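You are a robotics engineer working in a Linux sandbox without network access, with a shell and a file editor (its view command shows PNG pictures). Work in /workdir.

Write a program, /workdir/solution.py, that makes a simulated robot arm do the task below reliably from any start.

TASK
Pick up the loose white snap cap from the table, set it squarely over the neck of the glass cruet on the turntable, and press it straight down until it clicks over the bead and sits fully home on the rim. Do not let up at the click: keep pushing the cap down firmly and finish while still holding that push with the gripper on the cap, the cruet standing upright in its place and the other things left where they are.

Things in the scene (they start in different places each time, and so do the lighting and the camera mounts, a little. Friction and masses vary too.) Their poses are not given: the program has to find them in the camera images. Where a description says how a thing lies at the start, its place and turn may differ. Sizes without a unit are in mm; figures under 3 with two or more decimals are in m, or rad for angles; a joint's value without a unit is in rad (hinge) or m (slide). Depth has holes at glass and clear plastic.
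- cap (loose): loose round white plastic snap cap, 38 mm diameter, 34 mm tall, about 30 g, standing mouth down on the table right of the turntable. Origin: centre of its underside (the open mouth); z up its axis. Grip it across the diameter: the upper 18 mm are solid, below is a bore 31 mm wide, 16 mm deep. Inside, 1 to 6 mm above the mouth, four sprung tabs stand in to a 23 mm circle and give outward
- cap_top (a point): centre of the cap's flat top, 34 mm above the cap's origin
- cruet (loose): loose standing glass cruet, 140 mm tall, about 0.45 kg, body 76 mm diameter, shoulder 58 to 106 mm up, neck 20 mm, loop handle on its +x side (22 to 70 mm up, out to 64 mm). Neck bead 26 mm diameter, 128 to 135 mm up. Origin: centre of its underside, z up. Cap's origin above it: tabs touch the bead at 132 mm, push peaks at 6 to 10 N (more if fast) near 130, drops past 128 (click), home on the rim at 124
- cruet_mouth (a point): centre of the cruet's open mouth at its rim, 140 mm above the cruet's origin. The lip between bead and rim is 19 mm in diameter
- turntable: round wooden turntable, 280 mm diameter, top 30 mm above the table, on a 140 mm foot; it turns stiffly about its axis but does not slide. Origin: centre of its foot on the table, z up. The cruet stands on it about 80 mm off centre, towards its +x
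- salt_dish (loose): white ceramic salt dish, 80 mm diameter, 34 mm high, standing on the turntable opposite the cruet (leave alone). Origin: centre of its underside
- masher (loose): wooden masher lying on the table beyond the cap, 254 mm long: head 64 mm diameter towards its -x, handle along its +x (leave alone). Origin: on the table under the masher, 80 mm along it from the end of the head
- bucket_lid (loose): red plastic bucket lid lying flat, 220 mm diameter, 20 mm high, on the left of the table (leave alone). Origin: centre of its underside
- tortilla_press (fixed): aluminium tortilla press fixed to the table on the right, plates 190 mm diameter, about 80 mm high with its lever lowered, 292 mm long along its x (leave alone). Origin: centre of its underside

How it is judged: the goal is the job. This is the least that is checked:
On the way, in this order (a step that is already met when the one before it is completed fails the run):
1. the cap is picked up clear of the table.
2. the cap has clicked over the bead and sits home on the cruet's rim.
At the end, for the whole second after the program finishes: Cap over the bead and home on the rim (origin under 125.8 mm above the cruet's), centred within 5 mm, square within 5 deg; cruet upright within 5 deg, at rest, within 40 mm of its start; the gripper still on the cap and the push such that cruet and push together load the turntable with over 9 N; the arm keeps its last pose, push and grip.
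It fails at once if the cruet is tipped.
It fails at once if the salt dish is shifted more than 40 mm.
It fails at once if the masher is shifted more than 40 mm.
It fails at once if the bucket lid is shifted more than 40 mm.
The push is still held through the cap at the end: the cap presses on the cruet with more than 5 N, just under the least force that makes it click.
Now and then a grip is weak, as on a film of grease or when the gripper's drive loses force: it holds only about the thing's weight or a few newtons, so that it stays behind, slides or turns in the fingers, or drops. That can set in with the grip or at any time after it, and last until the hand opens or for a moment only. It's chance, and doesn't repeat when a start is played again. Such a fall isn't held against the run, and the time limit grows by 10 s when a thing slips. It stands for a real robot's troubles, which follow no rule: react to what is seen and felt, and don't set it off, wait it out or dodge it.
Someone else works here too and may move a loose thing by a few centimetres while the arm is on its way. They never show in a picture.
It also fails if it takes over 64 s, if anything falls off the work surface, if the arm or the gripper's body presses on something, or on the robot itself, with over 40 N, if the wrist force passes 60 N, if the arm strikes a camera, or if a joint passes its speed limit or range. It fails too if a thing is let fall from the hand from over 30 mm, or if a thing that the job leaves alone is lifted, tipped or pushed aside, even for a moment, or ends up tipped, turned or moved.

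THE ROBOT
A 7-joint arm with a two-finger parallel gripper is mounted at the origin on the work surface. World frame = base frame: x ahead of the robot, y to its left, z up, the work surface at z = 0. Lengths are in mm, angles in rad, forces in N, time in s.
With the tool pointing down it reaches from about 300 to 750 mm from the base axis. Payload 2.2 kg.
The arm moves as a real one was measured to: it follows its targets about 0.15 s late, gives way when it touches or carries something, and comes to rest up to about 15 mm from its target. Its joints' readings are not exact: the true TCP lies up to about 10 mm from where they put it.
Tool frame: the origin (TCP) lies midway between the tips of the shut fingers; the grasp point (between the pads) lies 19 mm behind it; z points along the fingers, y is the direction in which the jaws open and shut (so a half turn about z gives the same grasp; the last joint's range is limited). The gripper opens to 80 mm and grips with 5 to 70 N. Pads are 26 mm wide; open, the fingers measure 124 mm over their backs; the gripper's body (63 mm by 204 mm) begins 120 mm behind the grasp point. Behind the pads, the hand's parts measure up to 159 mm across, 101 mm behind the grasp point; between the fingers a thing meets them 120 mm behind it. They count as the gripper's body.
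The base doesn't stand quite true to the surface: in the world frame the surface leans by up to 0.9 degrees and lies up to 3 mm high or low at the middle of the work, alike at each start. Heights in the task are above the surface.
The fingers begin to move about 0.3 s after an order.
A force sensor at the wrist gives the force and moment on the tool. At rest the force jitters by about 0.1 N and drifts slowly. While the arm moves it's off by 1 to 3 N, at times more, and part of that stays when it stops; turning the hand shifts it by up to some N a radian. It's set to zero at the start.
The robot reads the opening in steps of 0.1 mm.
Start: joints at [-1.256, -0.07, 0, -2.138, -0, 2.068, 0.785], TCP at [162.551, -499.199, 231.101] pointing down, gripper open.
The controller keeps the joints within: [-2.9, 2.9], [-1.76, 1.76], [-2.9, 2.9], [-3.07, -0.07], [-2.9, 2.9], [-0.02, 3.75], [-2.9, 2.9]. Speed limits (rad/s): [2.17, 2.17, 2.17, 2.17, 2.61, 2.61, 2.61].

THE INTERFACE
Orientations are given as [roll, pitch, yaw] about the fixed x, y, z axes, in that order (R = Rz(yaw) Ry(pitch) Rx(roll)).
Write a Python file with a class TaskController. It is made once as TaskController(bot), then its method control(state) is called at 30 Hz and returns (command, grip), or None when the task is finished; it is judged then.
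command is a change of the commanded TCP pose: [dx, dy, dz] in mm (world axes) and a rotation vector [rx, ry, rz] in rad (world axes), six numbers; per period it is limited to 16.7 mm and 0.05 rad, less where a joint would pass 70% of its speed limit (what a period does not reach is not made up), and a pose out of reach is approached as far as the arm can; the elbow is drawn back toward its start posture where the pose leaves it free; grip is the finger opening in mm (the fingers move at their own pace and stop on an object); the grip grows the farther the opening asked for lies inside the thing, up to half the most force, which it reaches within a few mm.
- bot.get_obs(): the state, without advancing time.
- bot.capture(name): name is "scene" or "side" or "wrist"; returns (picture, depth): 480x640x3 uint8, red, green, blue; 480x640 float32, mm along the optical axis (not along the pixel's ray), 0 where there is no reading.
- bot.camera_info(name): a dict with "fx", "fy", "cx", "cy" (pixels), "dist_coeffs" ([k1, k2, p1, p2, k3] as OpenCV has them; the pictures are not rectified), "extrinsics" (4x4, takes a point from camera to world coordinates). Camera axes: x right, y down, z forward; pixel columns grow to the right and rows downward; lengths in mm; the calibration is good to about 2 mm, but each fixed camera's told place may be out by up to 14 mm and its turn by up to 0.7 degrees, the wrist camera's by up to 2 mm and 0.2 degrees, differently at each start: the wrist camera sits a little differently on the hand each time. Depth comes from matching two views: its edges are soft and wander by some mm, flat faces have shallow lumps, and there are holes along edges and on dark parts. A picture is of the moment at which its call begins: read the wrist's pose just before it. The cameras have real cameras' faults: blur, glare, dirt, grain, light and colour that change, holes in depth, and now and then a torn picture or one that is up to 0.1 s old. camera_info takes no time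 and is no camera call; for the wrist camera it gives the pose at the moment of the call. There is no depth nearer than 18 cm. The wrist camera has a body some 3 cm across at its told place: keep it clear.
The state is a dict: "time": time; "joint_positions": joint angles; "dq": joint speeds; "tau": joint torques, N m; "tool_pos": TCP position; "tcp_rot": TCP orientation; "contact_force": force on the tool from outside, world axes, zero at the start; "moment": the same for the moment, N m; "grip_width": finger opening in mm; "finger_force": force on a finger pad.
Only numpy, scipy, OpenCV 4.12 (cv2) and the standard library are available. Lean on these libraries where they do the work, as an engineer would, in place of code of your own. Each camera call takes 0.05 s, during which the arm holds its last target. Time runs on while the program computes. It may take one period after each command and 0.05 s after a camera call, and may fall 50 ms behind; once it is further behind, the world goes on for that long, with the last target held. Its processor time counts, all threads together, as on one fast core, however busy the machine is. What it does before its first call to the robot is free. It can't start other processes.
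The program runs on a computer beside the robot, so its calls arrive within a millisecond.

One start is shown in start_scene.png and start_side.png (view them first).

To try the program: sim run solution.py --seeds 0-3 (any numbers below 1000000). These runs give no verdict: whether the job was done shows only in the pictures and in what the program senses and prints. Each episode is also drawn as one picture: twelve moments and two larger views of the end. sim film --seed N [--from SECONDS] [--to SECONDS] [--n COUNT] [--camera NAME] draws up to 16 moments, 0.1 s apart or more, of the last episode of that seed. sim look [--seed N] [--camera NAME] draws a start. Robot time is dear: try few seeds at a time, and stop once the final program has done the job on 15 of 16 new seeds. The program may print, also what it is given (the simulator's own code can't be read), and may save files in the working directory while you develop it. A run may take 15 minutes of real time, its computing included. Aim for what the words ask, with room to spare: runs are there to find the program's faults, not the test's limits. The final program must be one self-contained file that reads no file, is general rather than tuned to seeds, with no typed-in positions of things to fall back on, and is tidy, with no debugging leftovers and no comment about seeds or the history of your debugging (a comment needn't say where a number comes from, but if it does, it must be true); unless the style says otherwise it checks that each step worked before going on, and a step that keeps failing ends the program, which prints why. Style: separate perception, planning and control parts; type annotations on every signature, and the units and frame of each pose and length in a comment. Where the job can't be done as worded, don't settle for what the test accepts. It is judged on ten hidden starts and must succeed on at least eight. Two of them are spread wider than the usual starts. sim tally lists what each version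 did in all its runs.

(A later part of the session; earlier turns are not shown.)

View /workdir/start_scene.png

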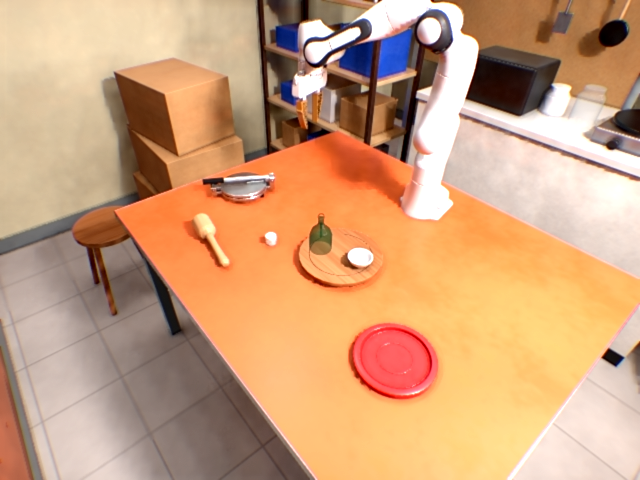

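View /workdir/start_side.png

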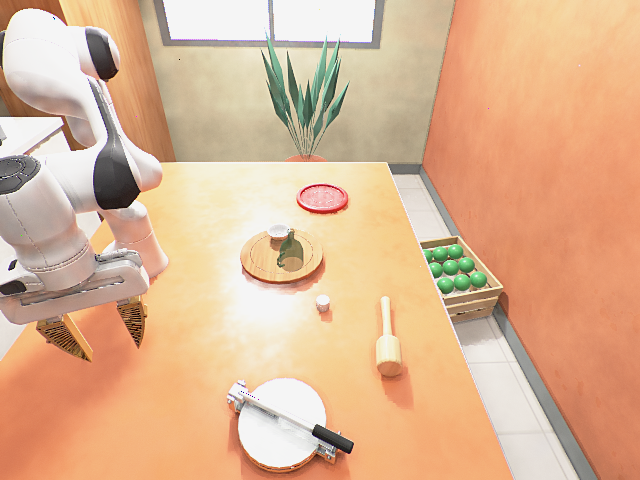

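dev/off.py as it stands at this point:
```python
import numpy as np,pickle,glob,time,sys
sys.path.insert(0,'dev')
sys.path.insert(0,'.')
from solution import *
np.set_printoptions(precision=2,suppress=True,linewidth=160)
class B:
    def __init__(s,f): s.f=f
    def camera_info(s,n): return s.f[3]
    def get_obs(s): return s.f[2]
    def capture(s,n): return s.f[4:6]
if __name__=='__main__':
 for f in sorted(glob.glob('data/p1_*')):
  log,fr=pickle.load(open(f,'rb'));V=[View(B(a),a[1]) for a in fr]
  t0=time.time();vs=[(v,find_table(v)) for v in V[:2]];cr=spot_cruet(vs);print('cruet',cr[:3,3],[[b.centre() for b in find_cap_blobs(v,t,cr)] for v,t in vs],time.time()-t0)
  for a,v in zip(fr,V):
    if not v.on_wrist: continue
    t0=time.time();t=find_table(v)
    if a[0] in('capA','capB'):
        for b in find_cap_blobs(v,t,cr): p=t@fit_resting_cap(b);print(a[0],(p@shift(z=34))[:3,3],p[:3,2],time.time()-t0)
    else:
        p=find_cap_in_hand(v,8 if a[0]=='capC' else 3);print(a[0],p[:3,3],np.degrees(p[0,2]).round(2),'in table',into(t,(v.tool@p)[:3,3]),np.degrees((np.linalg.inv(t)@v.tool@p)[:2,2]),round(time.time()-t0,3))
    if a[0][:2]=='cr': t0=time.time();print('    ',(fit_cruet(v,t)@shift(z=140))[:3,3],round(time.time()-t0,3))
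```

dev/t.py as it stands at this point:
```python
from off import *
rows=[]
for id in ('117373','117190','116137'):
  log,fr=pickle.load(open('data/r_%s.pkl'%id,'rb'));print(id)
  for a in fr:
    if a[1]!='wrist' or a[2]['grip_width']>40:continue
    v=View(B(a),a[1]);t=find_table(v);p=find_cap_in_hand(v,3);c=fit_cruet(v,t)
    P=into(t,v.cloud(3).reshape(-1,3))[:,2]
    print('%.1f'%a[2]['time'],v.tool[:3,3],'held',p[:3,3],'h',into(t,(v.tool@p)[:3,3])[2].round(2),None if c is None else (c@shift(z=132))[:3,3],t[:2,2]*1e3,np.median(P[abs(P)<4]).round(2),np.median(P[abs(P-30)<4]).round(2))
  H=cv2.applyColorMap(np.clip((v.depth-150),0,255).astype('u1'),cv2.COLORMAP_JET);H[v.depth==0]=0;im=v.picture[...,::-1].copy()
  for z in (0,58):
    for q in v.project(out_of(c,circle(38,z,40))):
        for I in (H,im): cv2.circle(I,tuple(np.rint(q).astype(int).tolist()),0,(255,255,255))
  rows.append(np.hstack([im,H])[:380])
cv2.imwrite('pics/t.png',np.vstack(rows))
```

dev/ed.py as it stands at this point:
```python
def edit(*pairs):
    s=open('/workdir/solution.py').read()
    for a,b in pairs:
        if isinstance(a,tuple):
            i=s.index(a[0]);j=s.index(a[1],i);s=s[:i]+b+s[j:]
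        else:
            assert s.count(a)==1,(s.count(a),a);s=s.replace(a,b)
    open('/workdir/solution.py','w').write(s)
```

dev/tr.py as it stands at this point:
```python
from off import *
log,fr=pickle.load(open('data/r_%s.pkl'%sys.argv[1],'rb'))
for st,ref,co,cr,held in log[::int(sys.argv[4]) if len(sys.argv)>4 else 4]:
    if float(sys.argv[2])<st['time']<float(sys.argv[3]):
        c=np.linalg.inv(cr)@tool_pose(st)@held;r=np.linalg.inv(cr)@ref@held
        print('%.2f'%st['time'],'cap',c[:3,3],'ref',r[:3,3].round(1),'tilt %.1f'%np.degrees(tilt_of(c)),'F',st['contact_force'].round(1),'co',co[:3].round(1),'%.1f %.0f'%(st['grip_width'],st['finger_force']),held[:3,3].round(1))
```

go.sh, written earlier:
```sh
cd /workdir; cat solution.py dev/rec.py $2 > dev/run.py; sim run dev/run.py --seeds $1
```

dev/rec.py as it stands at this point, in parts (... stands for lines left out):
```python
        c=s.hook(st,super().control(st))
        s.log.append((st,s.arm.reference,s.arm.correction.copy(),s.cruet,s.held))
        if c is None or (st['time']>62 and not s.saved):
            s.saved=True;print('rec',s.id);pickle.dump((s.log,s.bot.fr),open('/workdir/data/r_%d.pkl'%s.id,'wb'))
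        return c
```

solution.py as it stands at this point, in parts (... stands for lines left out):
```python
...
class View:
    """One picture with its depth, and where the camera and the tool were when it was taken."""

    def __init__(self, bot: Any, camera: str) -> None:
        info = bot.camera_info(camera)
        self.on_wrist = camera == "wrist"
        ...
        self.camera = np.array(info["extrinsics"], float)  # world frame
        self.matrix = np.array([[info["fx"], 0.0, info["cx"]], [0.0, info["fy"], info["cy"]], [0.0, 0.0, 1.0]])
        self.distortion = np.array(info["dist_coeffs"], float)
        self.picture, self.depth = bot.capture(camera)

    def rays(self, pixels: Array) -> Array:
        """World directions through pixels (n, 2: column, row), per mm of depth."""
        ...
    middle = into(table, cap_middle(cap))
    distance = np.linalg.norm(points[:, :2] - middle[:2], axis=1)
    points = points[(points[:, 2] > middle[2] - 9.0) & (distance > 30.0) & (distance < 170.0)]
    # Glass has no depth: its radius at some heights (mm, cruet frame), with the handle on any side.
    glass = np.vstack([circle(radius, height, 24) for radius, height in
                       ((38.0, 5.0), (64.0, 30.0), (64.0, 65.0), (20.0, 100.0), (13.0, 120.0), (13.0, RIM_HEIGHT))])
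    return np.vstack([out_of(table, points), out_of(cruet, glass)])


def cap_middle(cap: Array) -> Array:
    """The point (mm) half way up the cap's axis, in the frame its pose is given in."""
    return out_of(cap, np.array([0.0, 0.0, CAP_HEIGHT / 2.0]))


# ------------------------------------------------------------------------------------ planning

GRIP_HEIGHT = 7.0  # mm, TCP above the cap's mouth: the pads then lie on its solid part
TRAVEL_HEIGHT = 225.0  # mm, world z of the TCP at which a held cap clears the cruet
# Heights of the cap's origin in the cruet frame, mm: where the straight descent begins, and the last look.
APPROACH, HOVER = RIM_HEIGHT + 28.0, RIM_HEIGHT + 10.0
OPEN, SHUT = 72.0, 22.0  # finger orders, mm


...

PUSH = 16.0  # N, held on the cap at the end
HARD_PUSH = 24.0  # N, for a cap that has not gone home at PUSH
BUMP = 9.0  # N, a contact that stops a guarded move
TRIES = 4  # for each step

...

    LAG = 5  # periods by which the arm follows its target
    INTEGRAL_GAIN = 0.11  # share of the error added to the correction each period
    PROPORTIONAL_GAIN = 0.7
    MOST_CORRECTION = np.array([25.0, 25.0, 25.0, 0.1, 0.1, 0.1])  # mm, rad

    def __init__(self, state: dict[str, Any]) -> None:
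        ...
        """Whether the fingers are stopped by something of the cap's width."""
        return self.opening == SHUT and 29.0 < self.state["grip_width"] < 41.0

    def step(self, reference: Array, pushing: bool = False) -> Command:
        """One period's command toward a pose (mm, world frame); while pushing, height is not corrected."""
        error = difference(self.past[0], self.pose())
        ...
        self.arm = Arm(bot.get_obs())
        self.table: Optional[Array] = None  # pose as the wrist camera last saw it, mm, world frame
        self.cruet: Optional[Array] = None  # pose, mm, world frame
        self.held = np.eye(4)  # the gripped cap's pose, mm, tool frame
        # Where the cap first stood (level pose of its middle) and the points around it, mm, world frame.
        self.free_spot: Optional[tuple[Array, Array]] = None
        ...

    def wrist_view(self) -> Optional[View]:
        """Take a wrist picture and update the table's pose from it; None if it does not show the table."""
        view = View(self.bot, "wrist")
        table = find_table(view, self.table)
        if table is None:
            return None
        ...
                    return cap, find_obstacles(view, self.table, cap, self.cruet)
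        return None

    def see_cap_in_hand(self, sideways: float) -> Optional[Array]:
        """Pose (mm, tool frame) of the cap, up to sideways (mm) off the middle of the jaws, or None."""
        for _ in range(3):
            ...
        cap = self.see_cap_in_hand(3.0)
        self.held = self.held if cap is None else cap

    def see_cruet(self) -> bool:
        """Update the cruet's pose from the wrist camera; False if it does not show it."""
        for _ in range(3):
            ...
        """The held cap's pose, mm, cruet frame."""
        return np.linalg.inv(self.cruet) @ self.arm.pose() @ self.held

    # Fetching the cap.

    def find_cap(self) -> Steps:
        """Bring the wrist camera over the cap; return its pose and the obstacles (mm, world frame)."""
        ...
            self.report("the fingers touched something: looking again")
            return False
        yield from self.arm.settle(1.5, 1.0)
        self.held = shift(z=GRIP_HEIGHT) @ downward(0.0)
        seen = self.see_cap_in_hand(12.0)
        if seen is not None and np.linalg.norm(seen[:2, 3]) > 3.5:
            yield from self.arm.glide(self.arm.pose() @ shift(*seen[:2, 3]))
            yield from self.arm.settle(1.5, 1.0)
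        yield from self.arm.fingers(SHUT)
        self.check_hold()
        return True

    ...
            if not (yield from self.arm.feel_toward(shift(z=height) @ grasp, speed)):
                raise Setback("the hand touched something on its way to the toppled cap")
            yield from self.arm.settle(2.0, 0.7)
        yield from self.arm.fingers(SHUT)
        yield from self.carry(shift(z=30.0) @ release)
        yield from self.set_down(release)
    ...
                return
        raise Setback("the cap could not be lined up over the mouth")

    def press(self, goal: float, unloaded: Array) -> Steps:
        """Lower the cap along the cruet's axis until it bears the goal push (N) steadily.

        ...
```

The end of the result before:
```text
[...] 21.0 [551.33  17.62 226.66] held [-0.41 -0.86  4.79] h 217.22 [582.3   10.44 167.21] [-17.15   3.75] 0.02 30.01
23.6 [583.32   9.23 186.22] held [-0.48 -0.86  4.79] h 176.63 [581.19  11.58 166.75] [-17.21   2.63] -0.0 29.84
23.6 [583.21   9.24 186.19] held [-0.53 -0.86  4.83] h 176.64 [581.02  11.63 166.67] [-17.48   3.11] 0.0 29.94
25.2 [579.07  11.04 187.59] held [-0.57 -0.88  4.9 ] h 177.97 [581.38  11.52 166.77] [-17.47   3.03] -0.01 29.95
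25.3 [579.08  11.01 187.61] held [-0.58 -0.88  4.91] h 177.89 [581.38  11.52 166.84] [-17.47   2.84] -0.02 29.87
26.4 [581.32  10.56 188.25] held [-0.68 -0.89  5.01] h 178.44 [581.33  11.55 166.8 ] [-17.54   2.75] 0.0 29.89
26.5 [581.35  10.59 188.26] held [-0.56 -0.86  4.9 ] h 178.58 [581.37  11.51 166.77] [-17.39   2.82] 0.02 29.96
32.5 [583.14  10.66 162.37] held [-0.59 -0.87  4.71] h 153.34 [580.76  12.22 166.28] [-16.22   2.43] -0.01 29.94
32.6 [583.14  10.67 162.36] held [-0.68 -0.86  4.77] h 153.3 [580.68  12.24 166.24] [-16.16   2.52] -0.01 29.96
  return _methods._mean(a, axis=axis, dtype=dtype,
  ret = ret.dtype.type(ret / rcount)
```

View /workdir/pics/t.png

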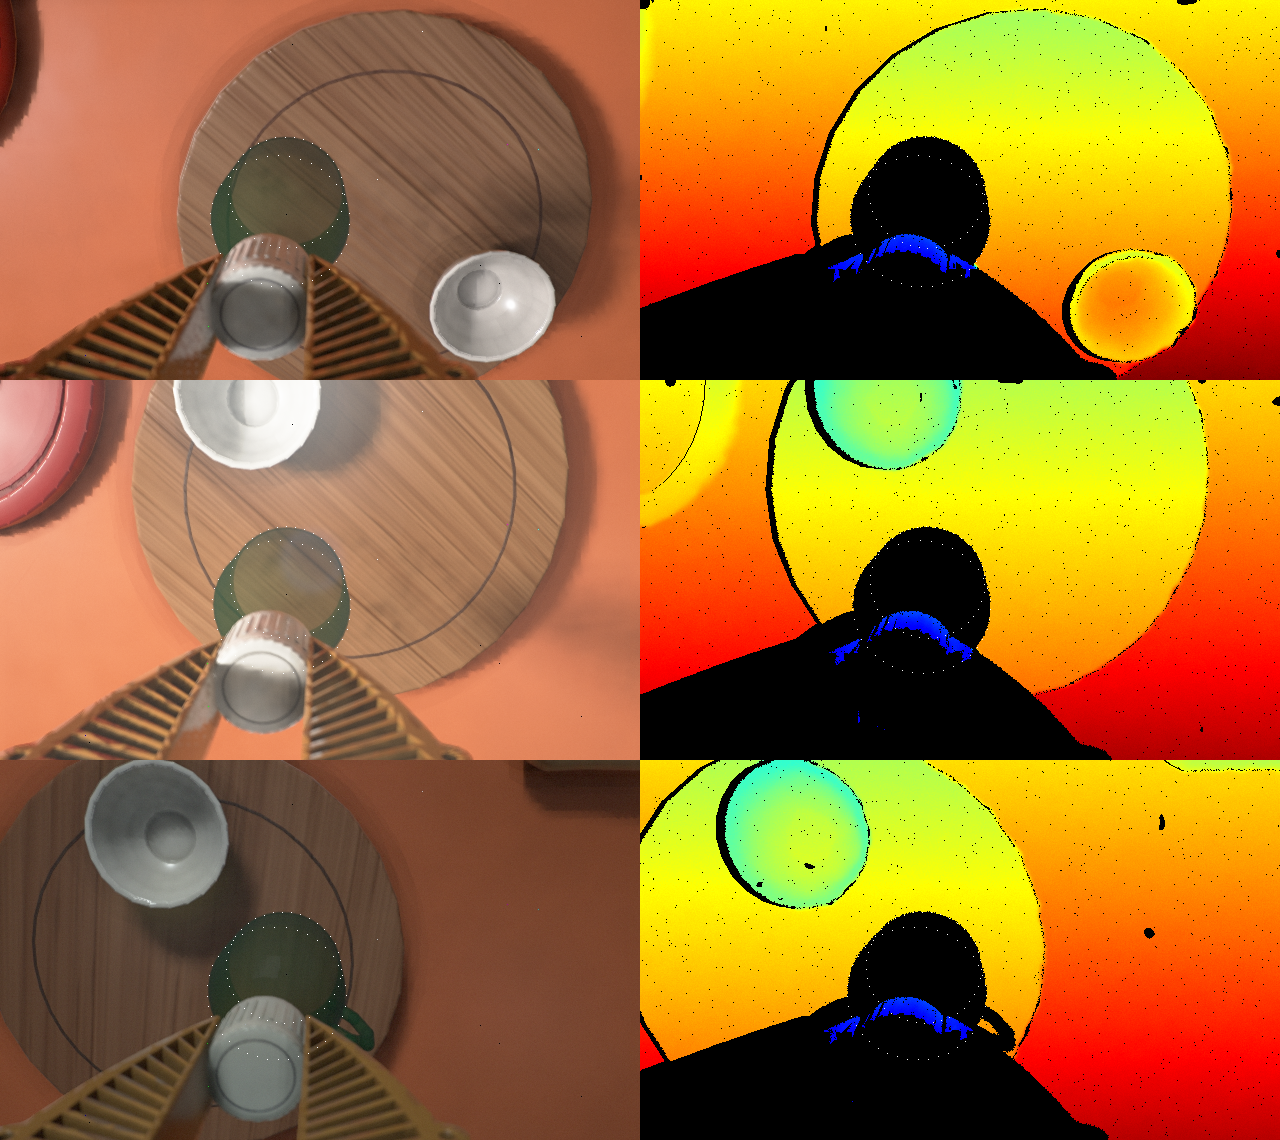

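```bash
cd /workdir; rm data/r_116531.pkl data/r_117046.pkl; cat > dev/t.py <<'E'
from off import *
import solution,warnings;warnings.simplefilter('ignore')
ls=solution.least_squares;last=[None]
def w(*a,**k): last[0]=ls(*a,**k);return last[0]
solution.least_squares=w
for id in ('117373','117190','116137'):
  log,fr=pickle.load(open('data/r_%s.pkl'%id,'rb'));print(id)
  for a in fr:
    if a[1]!='wrist':continue
    v=View(B(a),a[1]);t=find_table(v)
    if v.tool[2,3]<20:
        p=find_cap_in_hand(v,12);print('  grasp',a[2]['grip_width'],into(t,(v.tool@p)[:3,3])[2].round(2));continue
    if a[2]['grip_width']>40: continue
    c=fit_cruet(v,t);r=last[0].x[2]
    W=v.cloud(2).reshape(-1,3);P=into(t,W);m=(P[:,2]>61)&(P[:,2]<66)&(np.linalg.norm(W[:,:2]-c[:2,3],axis=1)<220);d=None
    if m.sum()>30: d=ls(lambda p:np.linalg.norm(W[m,:2]-p,axis=1)-38,W[m,:2].mean(0)+[10,0],loss='soft_l1').x
    print('  %.1f'%a[2]['time'],'z %.0f r %.2f'%(v.tool[2,3],r),'r+half px %.2f'%(r+.5*(v.camera[2,3]-c[2,3]-30)/489.6),c[:2,3],'dish',d)
E
python3 dev/t.py
```

```text
117373
  grasp 71.946 1.31
  grasp 34.902 1.78
  12.2 z 224 r 37.71 r+half px 38.06 [520.88 172.74] dish [446.56  44.7 ]
  12.2 z 224 r 37.78 r+half px 38.13 [520.83 172.84] dish [446.8   44.61]
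  13.3 z 206 r 37.80 r+half px 38.14 [519.95 173.14] dish [446.61  45.2 ]
  13.4 z 207 r 37.86 r+half px 38.19 [519.84 173.15] dish [446.86  45.37]
  15.1 z 189 r 37.86 r+half px 38.17 [519.66 173.27] dish [446.48  45.67]
  15.1 z 189 r 37.88 r+half px 38.19 [519.68 173.25] dish [446.91  45.35]
  21.0 z 164 r 38.22 r+half px 38.51 [516.31 173.93] dish [444.97  46.16]
  21.1 z 164 r 38.23 r+half px 38.52 [516.3  173.99] dish [445.08  46.34]
  23.4 z 163 r 38.20 r+half px 38.49 [515.7  174.19] dish [444.7   45.94]
  23.5 z 163 r 38.18 r+half px 38.47 [515.65 174.15] dish [444.65  46.28]
  24.7 z 163 r 38.07 r+half px 38.36 [513.25 175.04] dish [447.53  44.15]
  24.7 z 163 r 38.06 r+half px 38.35 [513.26 175.03] dish [447.48  44.46]
117190
  grasp 71.946 0.23
  grasp 35.028 0.79
  12.6 z 227 r 37.38 r+half px 37.74 [481.75 192.19] dish [595.27 209.75]
  12.6 z 226 r 37.38 r+half px 37.73 [481.74 192.21] dish [595.45 209.34]
  13.8 z 212 r 37.51 r+half px 37.85 [481.13 192.5 ] dish [594.98 209.7 ]
  13.9 z 212 r 37.53 r+half px 37.87 [481.11 192.64] dish [595.   209.65]
  15.6 z 192 r 37.54 r+half px 37.86 [480.8  192.84] dish [594.97 209.94]
  15.7 z 192 r 37.56 r+half px 37.87 [480.8  192.86] dish [595.09 210.22]
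  16.5 z 211 r 37.49 r+half px 37.83 [481.21 192.61] dish [595.38 209.8 ]
  16.6 z 210 r 37.48 r+half px 37.81 [481.22 192.66] dish [595.38 209.73]
  18.3 z 191 r 37.54 r+half px 37.85 [480.65 192.97] dish [595.13 210.33]
  18.4 z 191 r 37.43 r+half px 37.75 [480.92 192.93] dish [595.13 210.17]
  23.9 z 157 r 38.05 r+half px 38.33 [478.77 193.48] dish [593.92 211.01]
  23.9 z 157 r 37.87 r+half px 38.16 [478.98 193.44] dish [593.97 210.95]
  27.3 z 167 r 37.61 r+half px 37.90 [479.62 193.17] dish [594.45 210.89]
  30.7 z 166 r 37.63 r+half px 37.92 [479.12 193.17] dish [593.83 210.87]
  30.8 z 166 r 37.67 r+half px 37.96 [478.98 193.19] dish [593.83 210.57]
116137
  grasp 71.946 0.27
  grasp 34.902 0.35
  20.9 z 227 r 37.48 r+half px 37.84 [584.55   9.99] dish [670.05  74.24]
  21.0 z 227 r 37.46 r+half px 37.81 [584.56   9.94] dish [669.67  74.24]
  23.6 z 186 r 37.75 r+half px 38.07 [583.46  11.24] dish [667.3   75.45]
  23.6 z 186 r 37.77 r+half px 38.08 [583.33  11.22] dish [667.32  75.47]
  25.2 z 188 r 37.58 r+half px 37.90 [583.69  11.12] dish [667.11  75.24]
  25.3 z 188 r 37.59 r+half px 37.91 [583.68  11.14] dish [667.28  75.27]
  26.4 z 188 r 37.59 r+half px 37.90 [583.65  11.19] dish [667.31  75.44]
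  26.5 z 188 r 37.61 r+half px 37.92 [583.67  11.14] dish [667.14  75.39]
  32.5 z 162 r 37.93 r+half px 38.22 [582.9  11.9] dish [666.39  77.59]
  32.6 z 162 r 38.00 r+half px 38.29 [582.81  11.91] dish [666.33  77.44]
```

```bash
cd /workdir; cat > dev/t.py <<'E'
from ed import edit
edit(("camera: str) -> None:","camera: str, depth_scale: float = 1.0) -> None:"),
("        self.picture, self.depth = bot.capture(camera)\n","        self.picture, depth = bot.capture(camera)\n        self.depth = depth * np.float32(depth_scale)  # mm along the optical axis\n"),
(("    # Glass has no depth: its radius","\n\ndef cap_middle"),'''    # Glass has no depth: circles of (radius, height) in mm, cruet frame, stand in for it.
    body = np.vstack([circle(radius, height, 24) for radius, height in
                      ((38.0, 5.0), (38.0, BODY_HEIGHT), (20.0, 95.0), (13.0, 128.0), (13.0, RIM_HEIGHT))])
    if into(cruet, cap[:3, 3])[2] > 100.0:
        body = body[body[:, 2] < 100.0]  # the neck is inside the cap
    handle = out_of(cruet, np.vstack([circle(radius, 46.0, 120) for radius in (52.0, 62.0)]))
    handle = handle[view.sample(glass_mask(view)[0], handle) > 0]
    return np.vstack([out_of(table, points), out_of(cruet, body), handle])
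'''),
("    PROPORTIONAL_GAIN = 0.7\n","    RADIAL_GAIN = 0.6  # proportional gain, only toward and away from the base: sideways the arm would ring\n    GIVE = 0.7  # mm of error that 1 N of side load counts as\n"),
(("    def step(self","    def wait("),'''    def step(self, reference: Array, load: Optional[Array] = None) -> Command:
        """One period's command toward a pose (mm, world frame).

        While pressing, load is the contact force (N, world axes). Height is then left to the caller,
        and once in contact the hand yields sideways so that it does not drag the cruet or the turntable.
        """
        error = difference(self.past[0], self.pose())
        recent = difference(reference, self.past[0])
        if np.linalg.norm(recent[:3]) > 12.0 or np.linalg.norm(recent[3:]) > 0.03:
            error[:] = 0.0  # at speed the error is mostly lag
        radial = reference[:2, 3] / np.linalg.norm(reference[:2, 3])
        self.nudge[:2] += 0.6 * (self.RADIAL_GAIN * (error[:2] @ radial) * radial - self.nudge[:2])
        if load is not None:
            error[2] = 0.0
            if load[2] > 3.0 and np.linalg.norm(error[:2]) < 4.0:
                error[:2] = self.GIVE * load[:2] + 0.1 * error[:2]
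        self.correction += self.INTEGRAL_GAIN * error / max(1.0, np.linalg.norm(error[:3]) / 3.0)
        self.correction[:3] += 0.025 * np.tanh(error[:3] / 0.4)  # works small errors through stiction
        self.correction = self.correction.clip(-self.MOST_CORRECTION, self.MOST_CORRECTION)
        self.reference = reference
        self.past.append(reference)
        command = difference(displaced(reference, self.correction + self.nudge), self.target)
        command /= max(1.0, np.linalg.norm(command[:3]) / 16.0, np.linalg.norm(command[3:]) / 0.045)
        self.target = displaced(self.target, command)
        return command, self.opening

'''),
("        self.held = np.eye(4)  #","        self.depth_scale = 1.0  # corrects the wrist camera's depth\n        self.unloaded = np.zeros(3)  # force reading just before contact, N, world axes\n        self.held = np.eye(4)  #"),
('''        view = View(self.bot, "wrist")
        table''','''        view = View(self.bot, "wrist", self.depth_scale)
        table'''),
(("    def see_cap_in_hand(","    def see_cruet("),'''    def see_cap_between_fingers(self) -> Optional[Array]:
        """Pose (mm, tool frame) of the cap standing between the open fingers, or None.

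        Its ring gives the true distance of the surface it stands on, which sets the depth scale.
        """
        for _ in range(3):
            view = self.wrist_view()
            cap = None if view is None else find_cap_in_hand(view, 12.0)
            if cap is not None:
                eye, base = into(self.table, np.array([view.camera[:3, 3], (view.tool @ cap)[:3, 3]]))[:, 2]
                if abs(base) < 5.0:
                    self.depth_scale *= (eye - base) / eye
                return cap
        return None

    def check_hold(self) -> None:
        """Make sure that the cap is still held, and update its pose in the hand if the camera shows it."""
        if not self.arm.has_cap():
            raise Setback("the cap is not in the hand")
        for _ in range(3):
            cap = find_cap_in_hand(View(self.bot, "wrist"), 3.0)
            if cap is not None:
                self.held = cap
                return
        self.report("the cap's top is not visible: keeping its last pose in the hand")

'''),
("self.see_cap_in_hand(12.0)","self.see_cap_between_fingers()"),
("    # Fetching the cap.\n",'''    def push(self) -> float:
        """How hard the hand bears down along the cruet's axis, N."""
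        return float((self.arm.force() - self.unloaded) @ self.cruet[:3, 2])

    # Fetching the cap.

    def grip(self) -> Steps:
        """Close the fingers on the cap, afresh if the pads report a weak hold."""
        for attempt in range(TRIES - 1):
            if attempt:
                self.report("the grip is weak: gripping again")
                yield from self.arm.fingers(AJAR)
            self.unloaded = self.arm.force()
            yield from self.arm.fingers(SHUT)
            if not self.arm.has_cap() or self.arm.state["finger_force"] > FIRM_GRIP:
                return
'''),
("OPEN, SHUT = 72.0, 22.0","OPEN, AJAR, SHUT = 72.0, 56.0, 22.0"),
("BUMP = 9.0","FIRM_GRIP = 20.0  # N on a pad\nBUMP = 9.0"),
("        yield from self.arm.fingers(SHUT)\n        self.check_hold()\n        return True","        yield from self.grip()\n        self.check_hold()\n        return True"),
("        yield from self.arm.fingers(SHUT)\n        yield from self.carry(","        yield from self.grip()\n        yield from self.carry("),
)
s=open('/workdir/solution.py').read()
s=s[:s.index("    def press(")]+'''    def press(self, goal: float) -> Steps:
        """Lower the cap along the cruet's axis until it bears the goal push (N) steadily.

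        Stops early if the cap catches above the bead or the hand runs on past home.
        """
        height = into(self.cruet, (self.arm.reference @ self.held)[:3, 3])[2]  # mm, cruet frame
        steady, paused = 0.0, 0.0  # s
        for _ in range(round(10.0 / PERIOD)):
            cap, push = self.cap_on_cruet(), self.push()
            steady = steady + PERIOD if abs(push - goal) < 1.5 else 0.0
            caught = cap[2, 3] > ON_BEAD + 2.0 and push > 5.0
            if steady > 0.7 or caught or cap[2, 3] < HOME - 5.0 or not self.arm.has_cap():
                return
            if cap[2, 3] > RIM_HEIGHT and np.linalg.norm(cap[:2, 3]) > 0.9 and paused < 2.0:
                paused += PERIOD
            else:
                height -= np.clip(1.4 * (goal - push), -10.0, 10.0) * PERIOD  # mm/s per N, up to 10 mm/s
            yield self.arm.step(plan_seat(self.cruet, self.held, height), self.arm.force() - self.unloaded)

    def ease_off(self) -> Steps:
        """Take the push off the cap without pulling on it."""
        for _ in range(round(2.5 / PERIOD)):
            if self.push() < 1.5:
                break
            rise = np.clip(3.0 * self.push(), 6.0, 25.0) * PERIOD  # mm/s per N, from 6 to 25 mm/s
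            yield self.arm.step(shift(z=rise) @ self.arm.reference, self.arm.force() - self.unloaded)
        self.arm.stay()

    def regrip(self) -> Steps:
        """Leave the cap on the neck and take a fresh grip on it."""
        x, y, height = self.cap_on_cruet()[:3, 3]
        grasp = self.cruet @ shift(x, y, np.clip(height, HOME, RIM_HEIGHT) + GRIP_HEIGHT) @ downward(0.0)
        yield from self.arm.fingers(AJAR)
        yield from self.arm.glide(grasp)
        yield from self.arm.settle(1.0)
        self.held = PLANNED_HOLD
        yield from self.grip()
        self.check_hold()

    def seat_cap(self, on_neck: bool) -> Steps:
        """Press the cap home and return, still pushing, once sight and force both say that it is."""
        goal = PUSH
        for _ in range(TRIES + 1):
            if not on_neck:
                yield from self.line_up()
                self.unloaded = self.arm.force()
            yield from self.press(goal)
            yield from self.arm.wait(0.15)
            if not self.arm.has_cap():
                yield from self.ease_off()
            before = self.held
            self.check_hold()
            self.see_cruet()
            yield from self.arm.wait(0.15)
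            cap, push = self.cap_on_cruet(), self.push()
            off_centre = np.linalg.norm(cap[:2, 3])
            self.report(f"cap {cap[2, 3]:.1f} mm up, {off_centre:.1f} mm off centre, "
                        f"{np.degrees(tilt_of(cap)):.1f} deg off square, push {push:.1f} N")
            on_neck = cap[2, 3] < ON_BEAD + 2.0 and off_centre < 4.5
            slipped = (before[2, 3] - self.held[2, 3] > 2.5 or cap[2, 3] < HOME - 5.0 or push < 0.75 * goal
                       or tilt_of(cap) > 0.06 or self.arm.state["finger_force"] < FIRM_GRIP)
            if not on_neck:
                self.report("the cap has not gone over the neck: lifting it to line up again")
                yield from self.ease_off()
                yield from self.arm.glide(shift(z=HOVER - cap[2, 3]) @ self.arm.reference)
            elif slipped:
                self.report("the cap slipped in the fingers: gripping it again")
                yield from self.ease_off()
                yield from self.regrip()
            elif cap[2, 3] > HOME + 1.3:
                goal = HARD_PUSH
            else:
                self.report("the cap is home; holding the push")
                return
        yield from self.ease_off()
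        raise Setback("the cap would not go home")
'''
open('/workdir/solution.py','w').write(s)
edit(("        self.held = shift(z=GRIP_HEIGHT) @ downward(0.0)\n","        self.held = PLANNED_HOLD\n"),
("self.held = np.eye(4)","self.held = PLANNED_HOLD"),
("TRAVEL_HEIGHT = 225.0","PLANNED_HOLD = shift(z=GRIP_HEIGHT) @ turn(\"x\", np.pi)  # the cap's pose when so gripped, mm, tool frame\nTRAVEL_HEIGHT = 225.0"),
("    def wait(",'''    def stay(self) -> None:
        """Make the measured pose the reference, leaving the target as it is."""
        self.reference = self.pose()
        self.past = deque([self.reference], self.LAG)
        self.correction, self.nudge = difference(self.target, self.reference), np.zeros(6)

    def wait('''))
E
python3 dev/t.py
python3 - <<'E'
s=open('/workdir/dev/rec.py').read()
s=s.replace("pickle.dump((s.log,s.bot.fr),open('/workdir/data/r_%d.pkl'%s.id,'wb'))","fr=s.bot.fr;pickle.dump((s.log,fr[:26]),open('/workdir/data/r_%d.pkl'%s.id,'wb'));len(fr)>26 and pickle.dump((s.log,fr[26:52]),open('/workdir/data/r_%db.pkl'%s.id,'wb'))")
open('/workdir/dev/rec.py','w').write(s)
E
rm data/r_*; df -h . | tail -1; bash dev/go.sh 4-7
```

```bash
cd /workdir; cat > dev/sum.py <<'E'
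from off import *
import os,warnings;warnings.simplefilter('ignore')
for f in sorted(glob.glob('data/r_*[0-9].pkl'),key=os.path.getmtime)[-int(sys.argv[1]):]:
    log,fr=pickle.load(open(f,'rb'));L=[l for l in log if l[3] is not None]
    C=np.array([(np.linalg.inv(cr)@tool_pose(st)@h)[:3,3] for st,_,_,cr,h in L]);F=np.array([l[0]['contact_force'] for l in L]);r=np.linalg.norm(C[:,:2],axis=1)
    m=(r<10)&(C[:,2]<142)&(C[:,2]>134);z=(r<10)&(C[:,2]<152)&(C[:,2]>143)
    if not m.any(): print(f,'no press');continue
    F=F-F[z].mean(0);p=(r<10)&(C[:,2]<140)
    ds=[]
    for a in fr:
        if a[1]=='wrist' and a[2]['grip_width']<40 and 150<a[2]['tool_pos'][2]<200:
            v=View(B(a),a[1]);t=find_table(v)
            if t is None: continue
            W=v.cloud(2).reshape(-1,3);P=into(t,W);k=(P[:,2]>61)&(P[:,2]<66)&(np.linalg.norm(W[:,:2]-v.tool[:2,3],axis=1)<200)
            if k.sum()>30: ds.append(least_squares(lambda p:np.linalg.norm(W[k,:2]-p,axis=1)-38,W[k,:2].mean(0)*1.1-.1*v.tool[:2,3],loss='soft_l1').x)
    print(f[7:-4],'entry err %.1f'%r[m].max(),'side peak %.1f'%np.linalg.norm(F[p,:2],axis=1).max(),'end F',F[-5:].mean(0).round(1),'held',L[-1][4][:3,3].round(1),'dish',(ds[-1]-ds[0]).round(1) if ds else None)
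E
python3 dev/sum.py 4
```

```text
/dev/vda        252G  2.0G   80G   3% /
seed 4: ran (21.64 s, 0.28 s of it while the program computed)
  peaks (forces smoothed over 0.04 s; joint_speed as a share of its limit): {'wrist_N': 14.97, 'joint_speed': 0.33}
  printed:
     20.3 s  cap 123.0 mm up, 2.1 mm off centre, 0.3 deg off square, push 15.3 N
     20.3 s  the cap is home; holding the push
    rec 117046
seed 5: ran (23.71 s, 0.31 s of it while the program computed)
  peaks (forces smoothed over 0.04 s; joint_speed as a share of its limit): {'wrist_N': 15.63, 'joint_speed': 0.36}
  printed:
     22.4 s  cap 123.0 mm up, 1.9 mm off centre, 0.3 deg off square, push 15.4 N
     22.4 s  the cap is home; holding the push
    rec 116531
seed 6: ran (21.1 s, 0.3 s of it while the program computed)
  peaks (forces smoothed over 0.04 s; joint_speed as a share of its limit): {'wrist_N': 15.31, 'joint_speed': 0.4}
  printed:
     19.8 s  cap 123.2 mm up, 1.8 mm off centre, 0.5 deg off square, push 15.4 N
     19.8 s  the cap is home; holding the push
    rec 115873
seed 7: ran (24.8 s, 0.3 s of it while the program computed)
  peaks (forces smoothed over 0.04 s; joint_speed as a share of its limit): {'wrist_N': 15.85, 'joint_speed': 0.42}
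  printed:
     23.5 s  cap 122.9 mm up, 1.3 mm off centre, 0.3 deg off square, push 16.1 N
     23.5 s  the cap is home; holding the push
    rec 114723
seed 4 drawn, picture: /workdir/pics/film_14_4.png
seed 5 drawn, picture: /workdir/pics/film_14_5.png
seed 6 drawn, picture: /workdir/pics/film_14_6.png
seed 7 drawn, picture: /workdir/pics/film_14_7.png
4 run
```

```text
115873 entry err 0.9 side peak 1.9 end F [-0.9  0.1 15.4] held [0.7 1.2 5.2] dish None
117046 entry err 0.8 side peak 2.3 end F [-1.  -0.1 15.2] held [1.  0.5 4.8] dish [-0.7  0.9]
116531 entry err 0.2 side peak 2.5 end F [-1.1 -0.1 15.4] held [0.4 1.  3.2] dish [-1.1  0.9]
114723 entry err 1.5 side peak 1.3 end F [-1.1 -0.  16.1] held [1.9 0.  5. ] dish [-0.4  0.1]
```

View /workdir/pics/film_14_5.png

```bash
cd /workdir; python3 dev/tr.py 114723 12 24 6; python3 - <<'E'
import pickle,numpy as np
np.set_printoptions(precision=1,suppress=True)
log,_=pickle.load(open('/workdir/data/r_116531.pkl','rb'))
for st,ref,co,_,_ in log[::4]:
    if 5<st['time']<10: print('%.2f'%st['time'],ref[:3,3],st['tool_pos']-ref[:3,3],co[:3],st['contact_force'],st['grip_width'],round(st['finger_force']))
E
```

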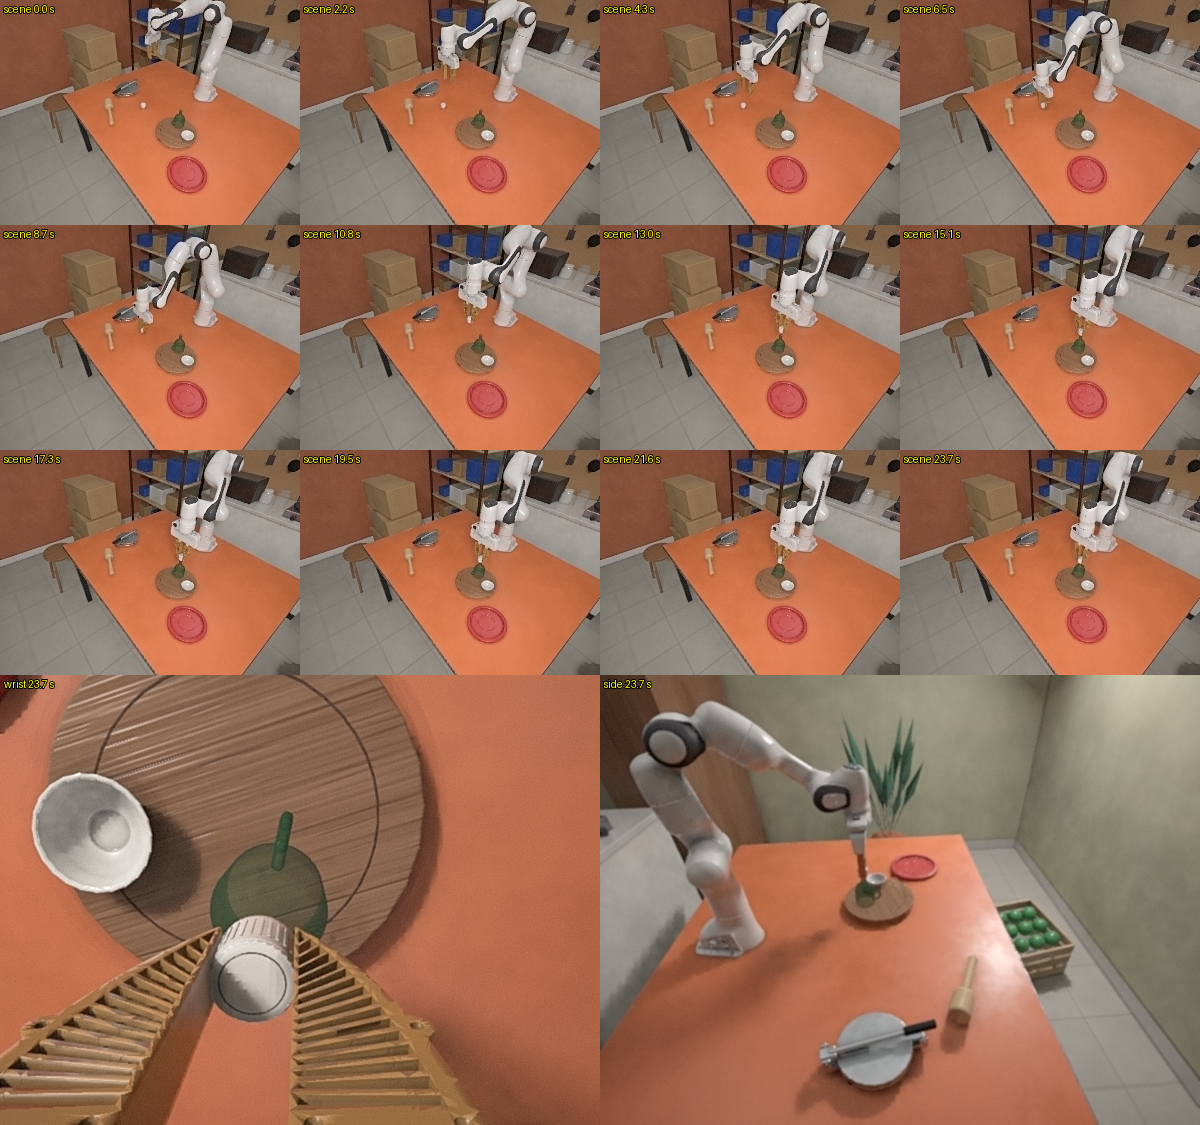

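```text
12.30 cap [-40.67  18.3  183.33] ref [-40.6  17.4 182.9] tilt 0.3 F [-0.3  0.3 -0.3] co [ 0.4 -2.9  1.5] 34.9 35 [1.8 0.  5.3]
12.50 cap [-39.83  17.26 182.54] ref [-36.1  15.5 181.3] tilt 0.2 F [-1.   0.3 -0.2] co [ 0.  -3.3  1.5] 34.9 35 [1.8 0.  5.3]
12.70 cap [-36.07  13.43 181.62] ref [-24.   10.3 176.8] tilt 0.2 F [-1.3  0.5  0. ] co [ 0.2 -2.7  1.4] 34.9 35 [1.8 0.  5.3]
12.90 cap [-24.37   7.46 177.42] ref [ -9.9   4.2 171.6] tilt 0.4 F [-1.   0.7  0.3] co [ 0.2 -2.7  1.4] 34.9 35 [1.8 0.  5.3]
13.10 cap [-10.17   1.02 170.75] ref [ -1.3   0.6 168.5] tilt 0.5 F [-0.4 -0.  -0.2] co [ 1.3 -1.8  1.3] 34.9 35 [1.8 0.  5.3]
13.30 cap [  1.14  -1.11 167.43] ref [ -0.  -0. 168.] tilt 0.5 F [ 0.3 -0.  -0.5] co [ 1.4 -0.4  1.8] 34.9 35 [1.8 0.  5.3]
13.50 cap [  2.91  -0.17 166.71] ref [ -0.  -0. 168.] tilt 0.5 F [-0.4  0.4 -0.2] co [-0.6  0.   2.7] 34.9 35 [1.8 0.  5.3]
13.70 cap [  3.16  -0.63 167.47] ref [  0.4  -0.4 168.7] tilt 0.6 F [-0.5  0.2 -0.4] co [-2.5 -0.   3.6] 34.9 35 [ 1.7 -0.   5.4]
14.00 cap [  3.43  -1.89 167.8 ] ref [  0.4  -0.4 168. ] tilt 0.6 F [-0.6  0.2 -0.5] co [-4.4  0.9  4.4] 34.9 35 [ 1.7 -0.   5.4]
14.20 cap [  3.31  -0.5  168.76] ref [  0.3  -0.3 165. ] tilt 0.3 F [-0.6  0.  -0. ] co [-6.4  1.5  4.2] 34.9 35 [ 1.7 -0.   5.4]
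14.40 cap [  0.12  -0.03 165.72] ref [  0.2  -0.2 160.2] tilt 0.7 F [-0.   0.4 -0.2] co [-7.5  1.2  3. ] 34.9 35 [ 1.7 -0.   5.4]
14.60 cap [ -4.66  -0.97 159.89] ref [  0.1  -0.1 155.2] tilt 1.5 F [-0.7  0.4 -0.7] co [-5.8  1.4  2.4] 34.9 35 [ 1.7 -0.   5.4]
14.80 cap [ -3.3   -0.73 155.59] ref [  0.   -0.  151.5] tilt 1.1 F [-0.6  0.3  0. ] co [-3.7  1.9  1.8] 34.9 35 [ 1.7 -0.   5.4]
15.00 cap [ -0.84   0.13 150.69] ref [  0.   -0.  150.1] tilt 0.6 F [-0.6  0.2 -0.3] co [-2.4  2.   1.4] 34.9 35 [ 1.7 -0.   5.4]
15.20 cap [  0.41   0.32 147.7 ] ref [  0.   0. 150.] tilt 0.1 F [-0.2  0.2 -0.6] co [-2.6  1.7  2.8] 34.9 35 [ 1.7 -0.   5.4]
15.40 cap [ -0.71  -0.41 150.3 ] ref [  0.   0. 150.] tilt 0.1 F [-0.6  0.3 -0.2] co [-2.5  1.8  3.5] 34.9 35 [ 1.7 -0.   5.4]
15.70 cap [ -0.81  -0.71 151.69] ref [ -0.    0.  150.1] tilt 0.3 F [-0.5 -0.  -0.5] co [-1.6  2.2  3.1] 34.9 35 [1.8 0.  5.2]
15.90 cap [ -0.92  -0.29 151.63] ref [ -0.    0.  150.1] tilt 0.2 F [-0.6  0.3 -0.3] co [-0.7  2.5  3.1] 34.9 35 [1.8 0.  5.2]
16.10 cap [ -0.96  -0.2  151.6 ] ref [ -0.    0.  150.1] tilt 0.2 F [-0.8  0.2 -0.3] co [0.1 2.8 3.1] 34.9 35 [1.8 0.  5.2]
16.30 cap [ -0.96  -0.27 151.55] ref [ -0.    0.  150.1] tilt 0.2 F [-0.7  0.3 -0.3] co [0.9 3.  3.1] 34.9 35 [1.8 0.  5.2]
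16.50 cap [ -0.96  -0.26 151.54] ref [ -0.    0.  150.1] tilt 0.2 F [-0.6  0.3 -0.3] co [1.7 3.3 3.1] 34.9 35 [1.8 0.  5.2]
16.70 cap [ -0.95  -0.24 151.56] ref [ -0.    0.  150.1] tilt 0.2 F [-0.5  0.3 -0.5] co [2.5 3.5 3.1] 34.9 35 [1.8 0.  5.2]
16.90 cap [ -0.35  -0.13 152.23] ref [ -0.   -0.  148.4] tilt 0.3 F [-0.5  0.1 -0.2] co [3.2 3.7 3.1] 34.9 35 [1.8 0.  5.2]
17.10 cap [  0.05   0.01 150.61] ref [ -0.   -0.  146.4] tilt 0.2 F [-0.3  0.3 -0.4] co [3.3 3.7 3.1] 34.9 35 [1.8 0.  5.2]
17.30 cap [  0.37   0.07 147.96] ref [ -0.    0.  144.4] tilt 0.1 F [-0.2  0.2  0.1] co [3.1 3.7 3.1] 34.9 35 [1.8 0.  5.2]
17.50 cap [  0.14   0.03 146.12] ref [ -0.    0.  142.4] tilt 0.0 F [-0.6  0.1 -0.6] co [2.9 3.6 3.1] 34.9 35 [1.8 0.  5.2]
17.70 cap [ -0.23   0.   144.52] ref [  0.   -0.  140.4] tilt 0.2 F [-0.4  0.2 -0.3] co [3.  3.6 3.1] 34.9 35 [1.8 0.  5.2]
17.90 cap [ -0.67  -0.11 142.62] ref [  0.   -0.  138.4] tilt 0.3 F [-0.3  0.4 -0.4] co [3.5 3.6 3.1] 34.9 35 [1.8 0.  5.2]
18.10 cap [ -1.07  -0.16 140.87] ref [ -0.    0.  137.4] tilt 0.5 F [-0.4  0.3 -0.3] co [4.2 3.8 3.1] 34.9 35 [1.8 0.  5.2]
18.30 cap [ -1.23  -0.15 140.04] ref [ -0.    0.  137.4] tilt 0.5 F [-0.7  0.1 -0.1] co [5.2 3.9 3.1] 34.9 35 [1.8 0.  5.2]
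18.50 cap [  0.17   0.13 140.41] ref [ -0.   -0.  136.1] tilt 0.3 F [-0.5  0.1 -0.1] co [5.6 3.9 3.1] 34.9 35 [1.8 0.  5.2]
18.70 cap [  1.34   0.34 139.93] ref [  0.    0.  134.8] tilt 0.1 F [-0.8  0.3 -0.2] co [4.9 3.6 3.1] 34.9 35 [1.8 0.  5.2]
18.90 cap [  1.38   0.28 137.91] ref [ -0.   -0.  132.8] tilt 0.0 F [-0.7  0.2 -0.1] co [3.8 3.3 3.1] 34.9 35 [1.8 0.  5.2]
19.10 cap [  0.99   0.11 135.26] ref [ -0.    0.  130.8] tilt 0.0 F [ 0.1 -0.2 -0.4] co [2.9 3.1 3.1] 34.9 35 [1.8 0.  5.2]
19.30 cap [  0.71   0.07 132.99] ref [ -0.   -0.  128.8] tilt 0.0 F [-0.3  0.  -0.4] co [2.3 3.  3.1] 34.9 35 [1.8 0.  5.2]
19.50 cap [  0.73   0.09 131.12] ref [ -0.    0.  126.8] tilt 0.1 F [-0.6  0.1  0.6] co [1.8 2.9 3.1] 34.9 35 [1.8 0.  5.2]
19.70 cap [  0.95   0.14 130.86] ref [ -0.    0.  124.8] tilt 0.1 F [-0.7  0.1  2.5] co [1.1 2.8 3.1] 34.9 35 [1.8 0.  5.2]
19.90 cap [  0.99   0.17 130.52] ref [ -0.    0.  122.8] tilt 0.1 F [-0.9  0.2  4.2] co [0.7 2.6 3.1] 34.9 35 [1.8 0.  5.2]
20.10 cap [  0.98   0.12 130.21] ref [ -0.   -0.  120.8] tilt 0.1 F [-1.   0.3  5.6] co [0.5 2.5 3.1] 34.9 35 [1.8 0.  5.2]
20.30 cap [  0.95   0.11 129.86] ref [  0.    0.  118.8] tilt 0.1 F [-0.9  0.3  7.1] co [0.2 2.4 3.1] 34.9 35 [1.8 0.  5.2]
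20.50 cap [  0.84   0.11 129.32] ref [ -0.    0.  116.8] tilt 0.1 F [-1.   0.2  7.7] co [0.  2.4 3.1] 34.9 35 [1.8 0.  5.2]
20.70 cap [  0.35   0.07 127.62] ref [  0.   -0.  114.8] tilt 0.1 F [-0.2  0.2  4.6] co [-0.   2.2  3.1] 34.9 35 [1.8 0.  5.2]
20.90 cap [ -0.49  -0.14 122.74] ref [ -0.   -0.  112.8] tilt 0.1 F [-1.3  0.4  6.3] co [0.4 2.3 3.1] 34.9 35 [1.8 0.  5.2]
21.10 cap [ -0.47  -0.17 122.76] ref [ -0.   -0.  110.8] tilt 0.1 F [-1.1  0.2  6.5] co [0.2 2.3 3.1] 34.9 35 [1.8 0.  5.2]
21.30 cap [ -0.57  -0.12 122.67] ref [ -0.    0.  108.8] tilt 0.0 F [-1.   0.2  7.6] co [-0.1  2.3  3.1] 34.9 35 [1.8 0.  5.2]
21.50 cap [ -0.62  -0.15 122.53] ref [ -0.   -0.  106.8] tilt 0.0 F [-1.2  0.3  9.2] co [-0.2  2.2  3.1] 34.9 35 [1.8 0.  5.2]
21.70 cap [ -0.54  -0.13 122.42] ref [ -0.   -0.  105.1] tilt 0.1 F [-1.3  0.  11. ] co [-0.5  2.2  3.1] 34.9 35 [1.8 0.  5.2]
21.90 cap [ -0.51  -0.13 122.29] ref [ -0.    0.  103.9] tilt 0.1 F [-1.6  0.1 12.4] co [-0.8  2.   3.1] 34.9 35 [1.8 0.  5.2]
22.10 cap [ -0.49  -0.16 122.24] ref [  0.   0. 103.] tilt 0.1 F [-1.4  0.2 13.3] co [-1.3  1.9  3.1] 34.9 35 [1.8 0.  5.2]
22.30 cap [ -0.49  -0.14 122.18] ref [ -0.   -0.  102.4] tilt 0.1 F [-1.8  0.2 14. ] co [-1.8  1.8  3.1] 34.9 35 [1.8 0.  5.2]
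22.50 cap [ -0.52  -0.16 122.13] ref [  0.   0. 102.] tilt 0.1 F [-1.7  0.  14.6] co [-2.3  1.7  3.1] 34.9 35 [1.8 0.  5.2]
22.70 cap [ -0.54  -0.14 122.11] ref [ -0.    0.  101.7] tilt 0.1 F [-1.5  0.1 15. ] co [-2.9  1.6  3.1] 34.9 35 [1.8 0.  5.2]
22.90 cap [ -0.55  -0.15 122.08] ref [  0.   -0.  101.6] tilt 0.1 F [-1.5  0.3 15.4] co [-3.3  1.5  3.1] 34.9 35 [1.8 0.  5.2]
23.10 cap [ -0.56  -0.15 122.08] ref [ -0.    0.  101.5] tilt 0.1 F [-1.5  0.2 15.6] co [-3.8  1.3  3.1] 34.9 35 [1.8 0.  5.2]
23.40 cap [  1.25  -0.44 122.91] ref [  1.9  -0.3 102.4] tilt 0.3 F [-1.7  0.1 15.8] co [-3.8  1.3  3.1] 34.9 35 [1.9 0.  5. ]
5.07 [ 498.7 -207.8   53.3] [ 4.5 -2.6 -0.2] [ 0.5 -2.2  2.2] [-0.1 -0.2  0.1] 71.946 0
5.20 [ 498.7 -207.8   53.3] [ 3.3 -2.  -1.2] [-0.7 -1.4  2.5] [-0.4 -0.3  0.1] 71.946 0
5.44 [ 498.7 -207.8   53.2] [ 2.8 -2.1 -1.5] [-1.8 -0.7  3.1] [-0.2 -0.4 -0.1] 71.946 0
5.58 [ 498.7 -207.7   51.6] [ 2.7 -2.3  0.1] [-2.9  0.2  3.8] [-0.  -0.5 -0. ] 71.946 0
5.71 [ 498.7 -207.5   46.8] [ 2.2 -2.5  4.7] [-3.9  1.1  4.3] [-0.  -0.6  0.3] 71.946 0
5.84 [ 498.7 -207.1   39. ] [ 0.5 -2.4 11.7] [-4.5  2.2  3.8] [-0.1 -0.7  0.6] 71.946 0
5.97 [ 498.8 -206.7   29.4] [-2.9 -1.2 17.9] [-4.1  2.6  2.5] [-0.3 -0.5  0.7] 71.946 0
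6.11 [ 498.8 -206.3   19.8] [-7.2  0.8 19.1] [-4.1  2.6  2.5] [-0.1 -0.2 -0.2] 71.946 0
6.24 [ 498.9 -205.9   12. ] [-11.1   2.8  15.5] [-2.9  2.2  1.7] [-0.9 -0.1 -0.5] 71.946 0
6.38 [ 498.9 -205.7    7.3] [-8.1  2.  11.2] [-1.7  1.8  1. ] [-0.3 -0.1 -0.2] 71.946 0
6.51 [ 498.9 -205.6    5.7] [-4.3  0.7  5.6] [-0.6  1.4  0.2] [ 0.8 -1.  -0.4] 71.946 0
6.64 [ 498.9 -205.6    5.6] [-3.8  0.6  0.8] [ 0.8  1.1 -0.4] [-0.1 -0.3 -0.3] 71.946 0
6.78 [ 498.9 -205.6    5.6] [-2.2  0.   0. ] [ 2.   1.  -0.4] [-0.7 -0.7 -0.2] 71.946 0
6.91 [ 498.9 -205.6    5.6] [-0.1 -0.5  0.5] [ 2.5  1.2 -0.6] [-0.1 -0.5 -0.1] 71.946 0
7.04 [ 498.9 -205.6    5.6] [ 0.3 -0.1 -0.4] [ 2.3  1.4 -0.6] [-0.1 -0.3  0. ] 71.946 0
7.17 [ 498.9 -205.6    5.6] [-0.3  0.5 -1.9] [2.3 1.2 0.1] [-0.7 -0.4 -0. ] 71.946 0
7.31 [ 498.9 -205.6    5.6] [ 0.   0.3 -2.1] [2.4 0.9 1.1] [-0.4 -0.7 -0. ] 71.946 0
7.44 [ 498.9 -205.6    5.6] [ 0.3 -0.  -2. ] [2.3 0.9 2.1] [-0.4 -0.6  0. ] 71.946 0
7.58 [ 498.9 -205.6    5.6] [ 0.3 -0.1 -2. ] [2.1 0.9 3. ] [-0.3 -0.4 -0.3] 71.946 0
7.76 [ 498.9 -205.6    5.6] [ 0.7 -0.2 -1.3] [2.1 0.9 3. ] [-0.2 -0.4 -0.2] 71.946 0
7.89 [ 498.9 -205.6    5.6] [ 1.  -0.4 -0.8] [2.1 0.9 3. ] [-0.4 -0.5 -0.1] 71.946 0
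8.03 [ 498.9 -205.6    5.6] [ 1.  -0.4 -0.8] [2.1 0.9 3. ] [-0.1 -0.3 -0.1] 68.67 0
8.16 [ 498.9 -205.6    5.6] [ 1.  -0.4 -0.8] [2.1 0.9 3. ] [-0.4 -0.4 -0.1] 56.321999999999996 0
8.29 [ 498.9 -205.6    5.6] [ 1.  -0.3 -0.8] [2.1 0.9 3. ] [-0.3 -0.4 -0.1] 42.965999999999994 0
8.43 [ 498.9 -205.6    5.6] [ 1.  -0.3 -0.8] [2.1 0.9 3. ] [-0.3 -0.5 -0.2] 35.028 35
8.61 [ 498.9 -205.6    6. ] [ 0.9 -0.3 -1.2] [1.8 1.1 3.3] [-0.2 -0.4  0.1] 35.028 35
8.74 [ 498.9 -205.6   14. ] [ 1.  -0.3 -9.2] [1.3 1.3 3.7] [-0.2 -0.4 -0.5] 35.028 35
8.88 [ 498.9 -205.6   37.3] [  2.4  -1.  -29.9] [1.3 1.3 3.7] [-0.3 -0.2 -0.7] 35.028 35
9.01 [ 498.9 -205.6   75.2] [  8.2  -3.7 -54. ] [1.3 1.3 3.7] [-0.4 -0.7 -1.7] 35.028 35
9.14 [ 498.9 -205.6  121.2] [ 11.4  -6.1 -68.2] [1.3 1.3 3.7] [-0.6 -0.4 -1. ] 35.028 35
9.28 [ 498.9 -205.6  165.9] [ 12.9  -7.5 -64.2] [1.3 1.3 3.7] [-0.  -1.2 -0.8] 35.028 35
9.41 [ 498.9 -205.6  200.6] [ 11.   -6.9 -46.3] [1.3 1.3 3.7] [-0.4  0.1 -0.6] 35.028 35
9.54 [ 498.9 -205.6  219.9] [  7.2  -5.3 -22.8] [1.3 1.3 3.7] [-0.3 -0.7  0.2] 35.028 35
9.68 [ 498.9 -205.6  225. ] [ 4.3 -4.3 -2.8] [1.1 1.5 3.5] [ 0.  -0.4  2. ] 35.028 35
9.81 [ 498.7 -204.8  225. ] [ 3.2 -4.5  3.9] [0.3 2.3 2.5] [ 0.3 -0.7  0.8] 35.028 35
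9.94 [ 496.6 -196.8  225. ] [  2.3 -11.    2.5] [-0.   3.3  1.4] [-0.5 -0.7 -0.5] 35.028 35
```

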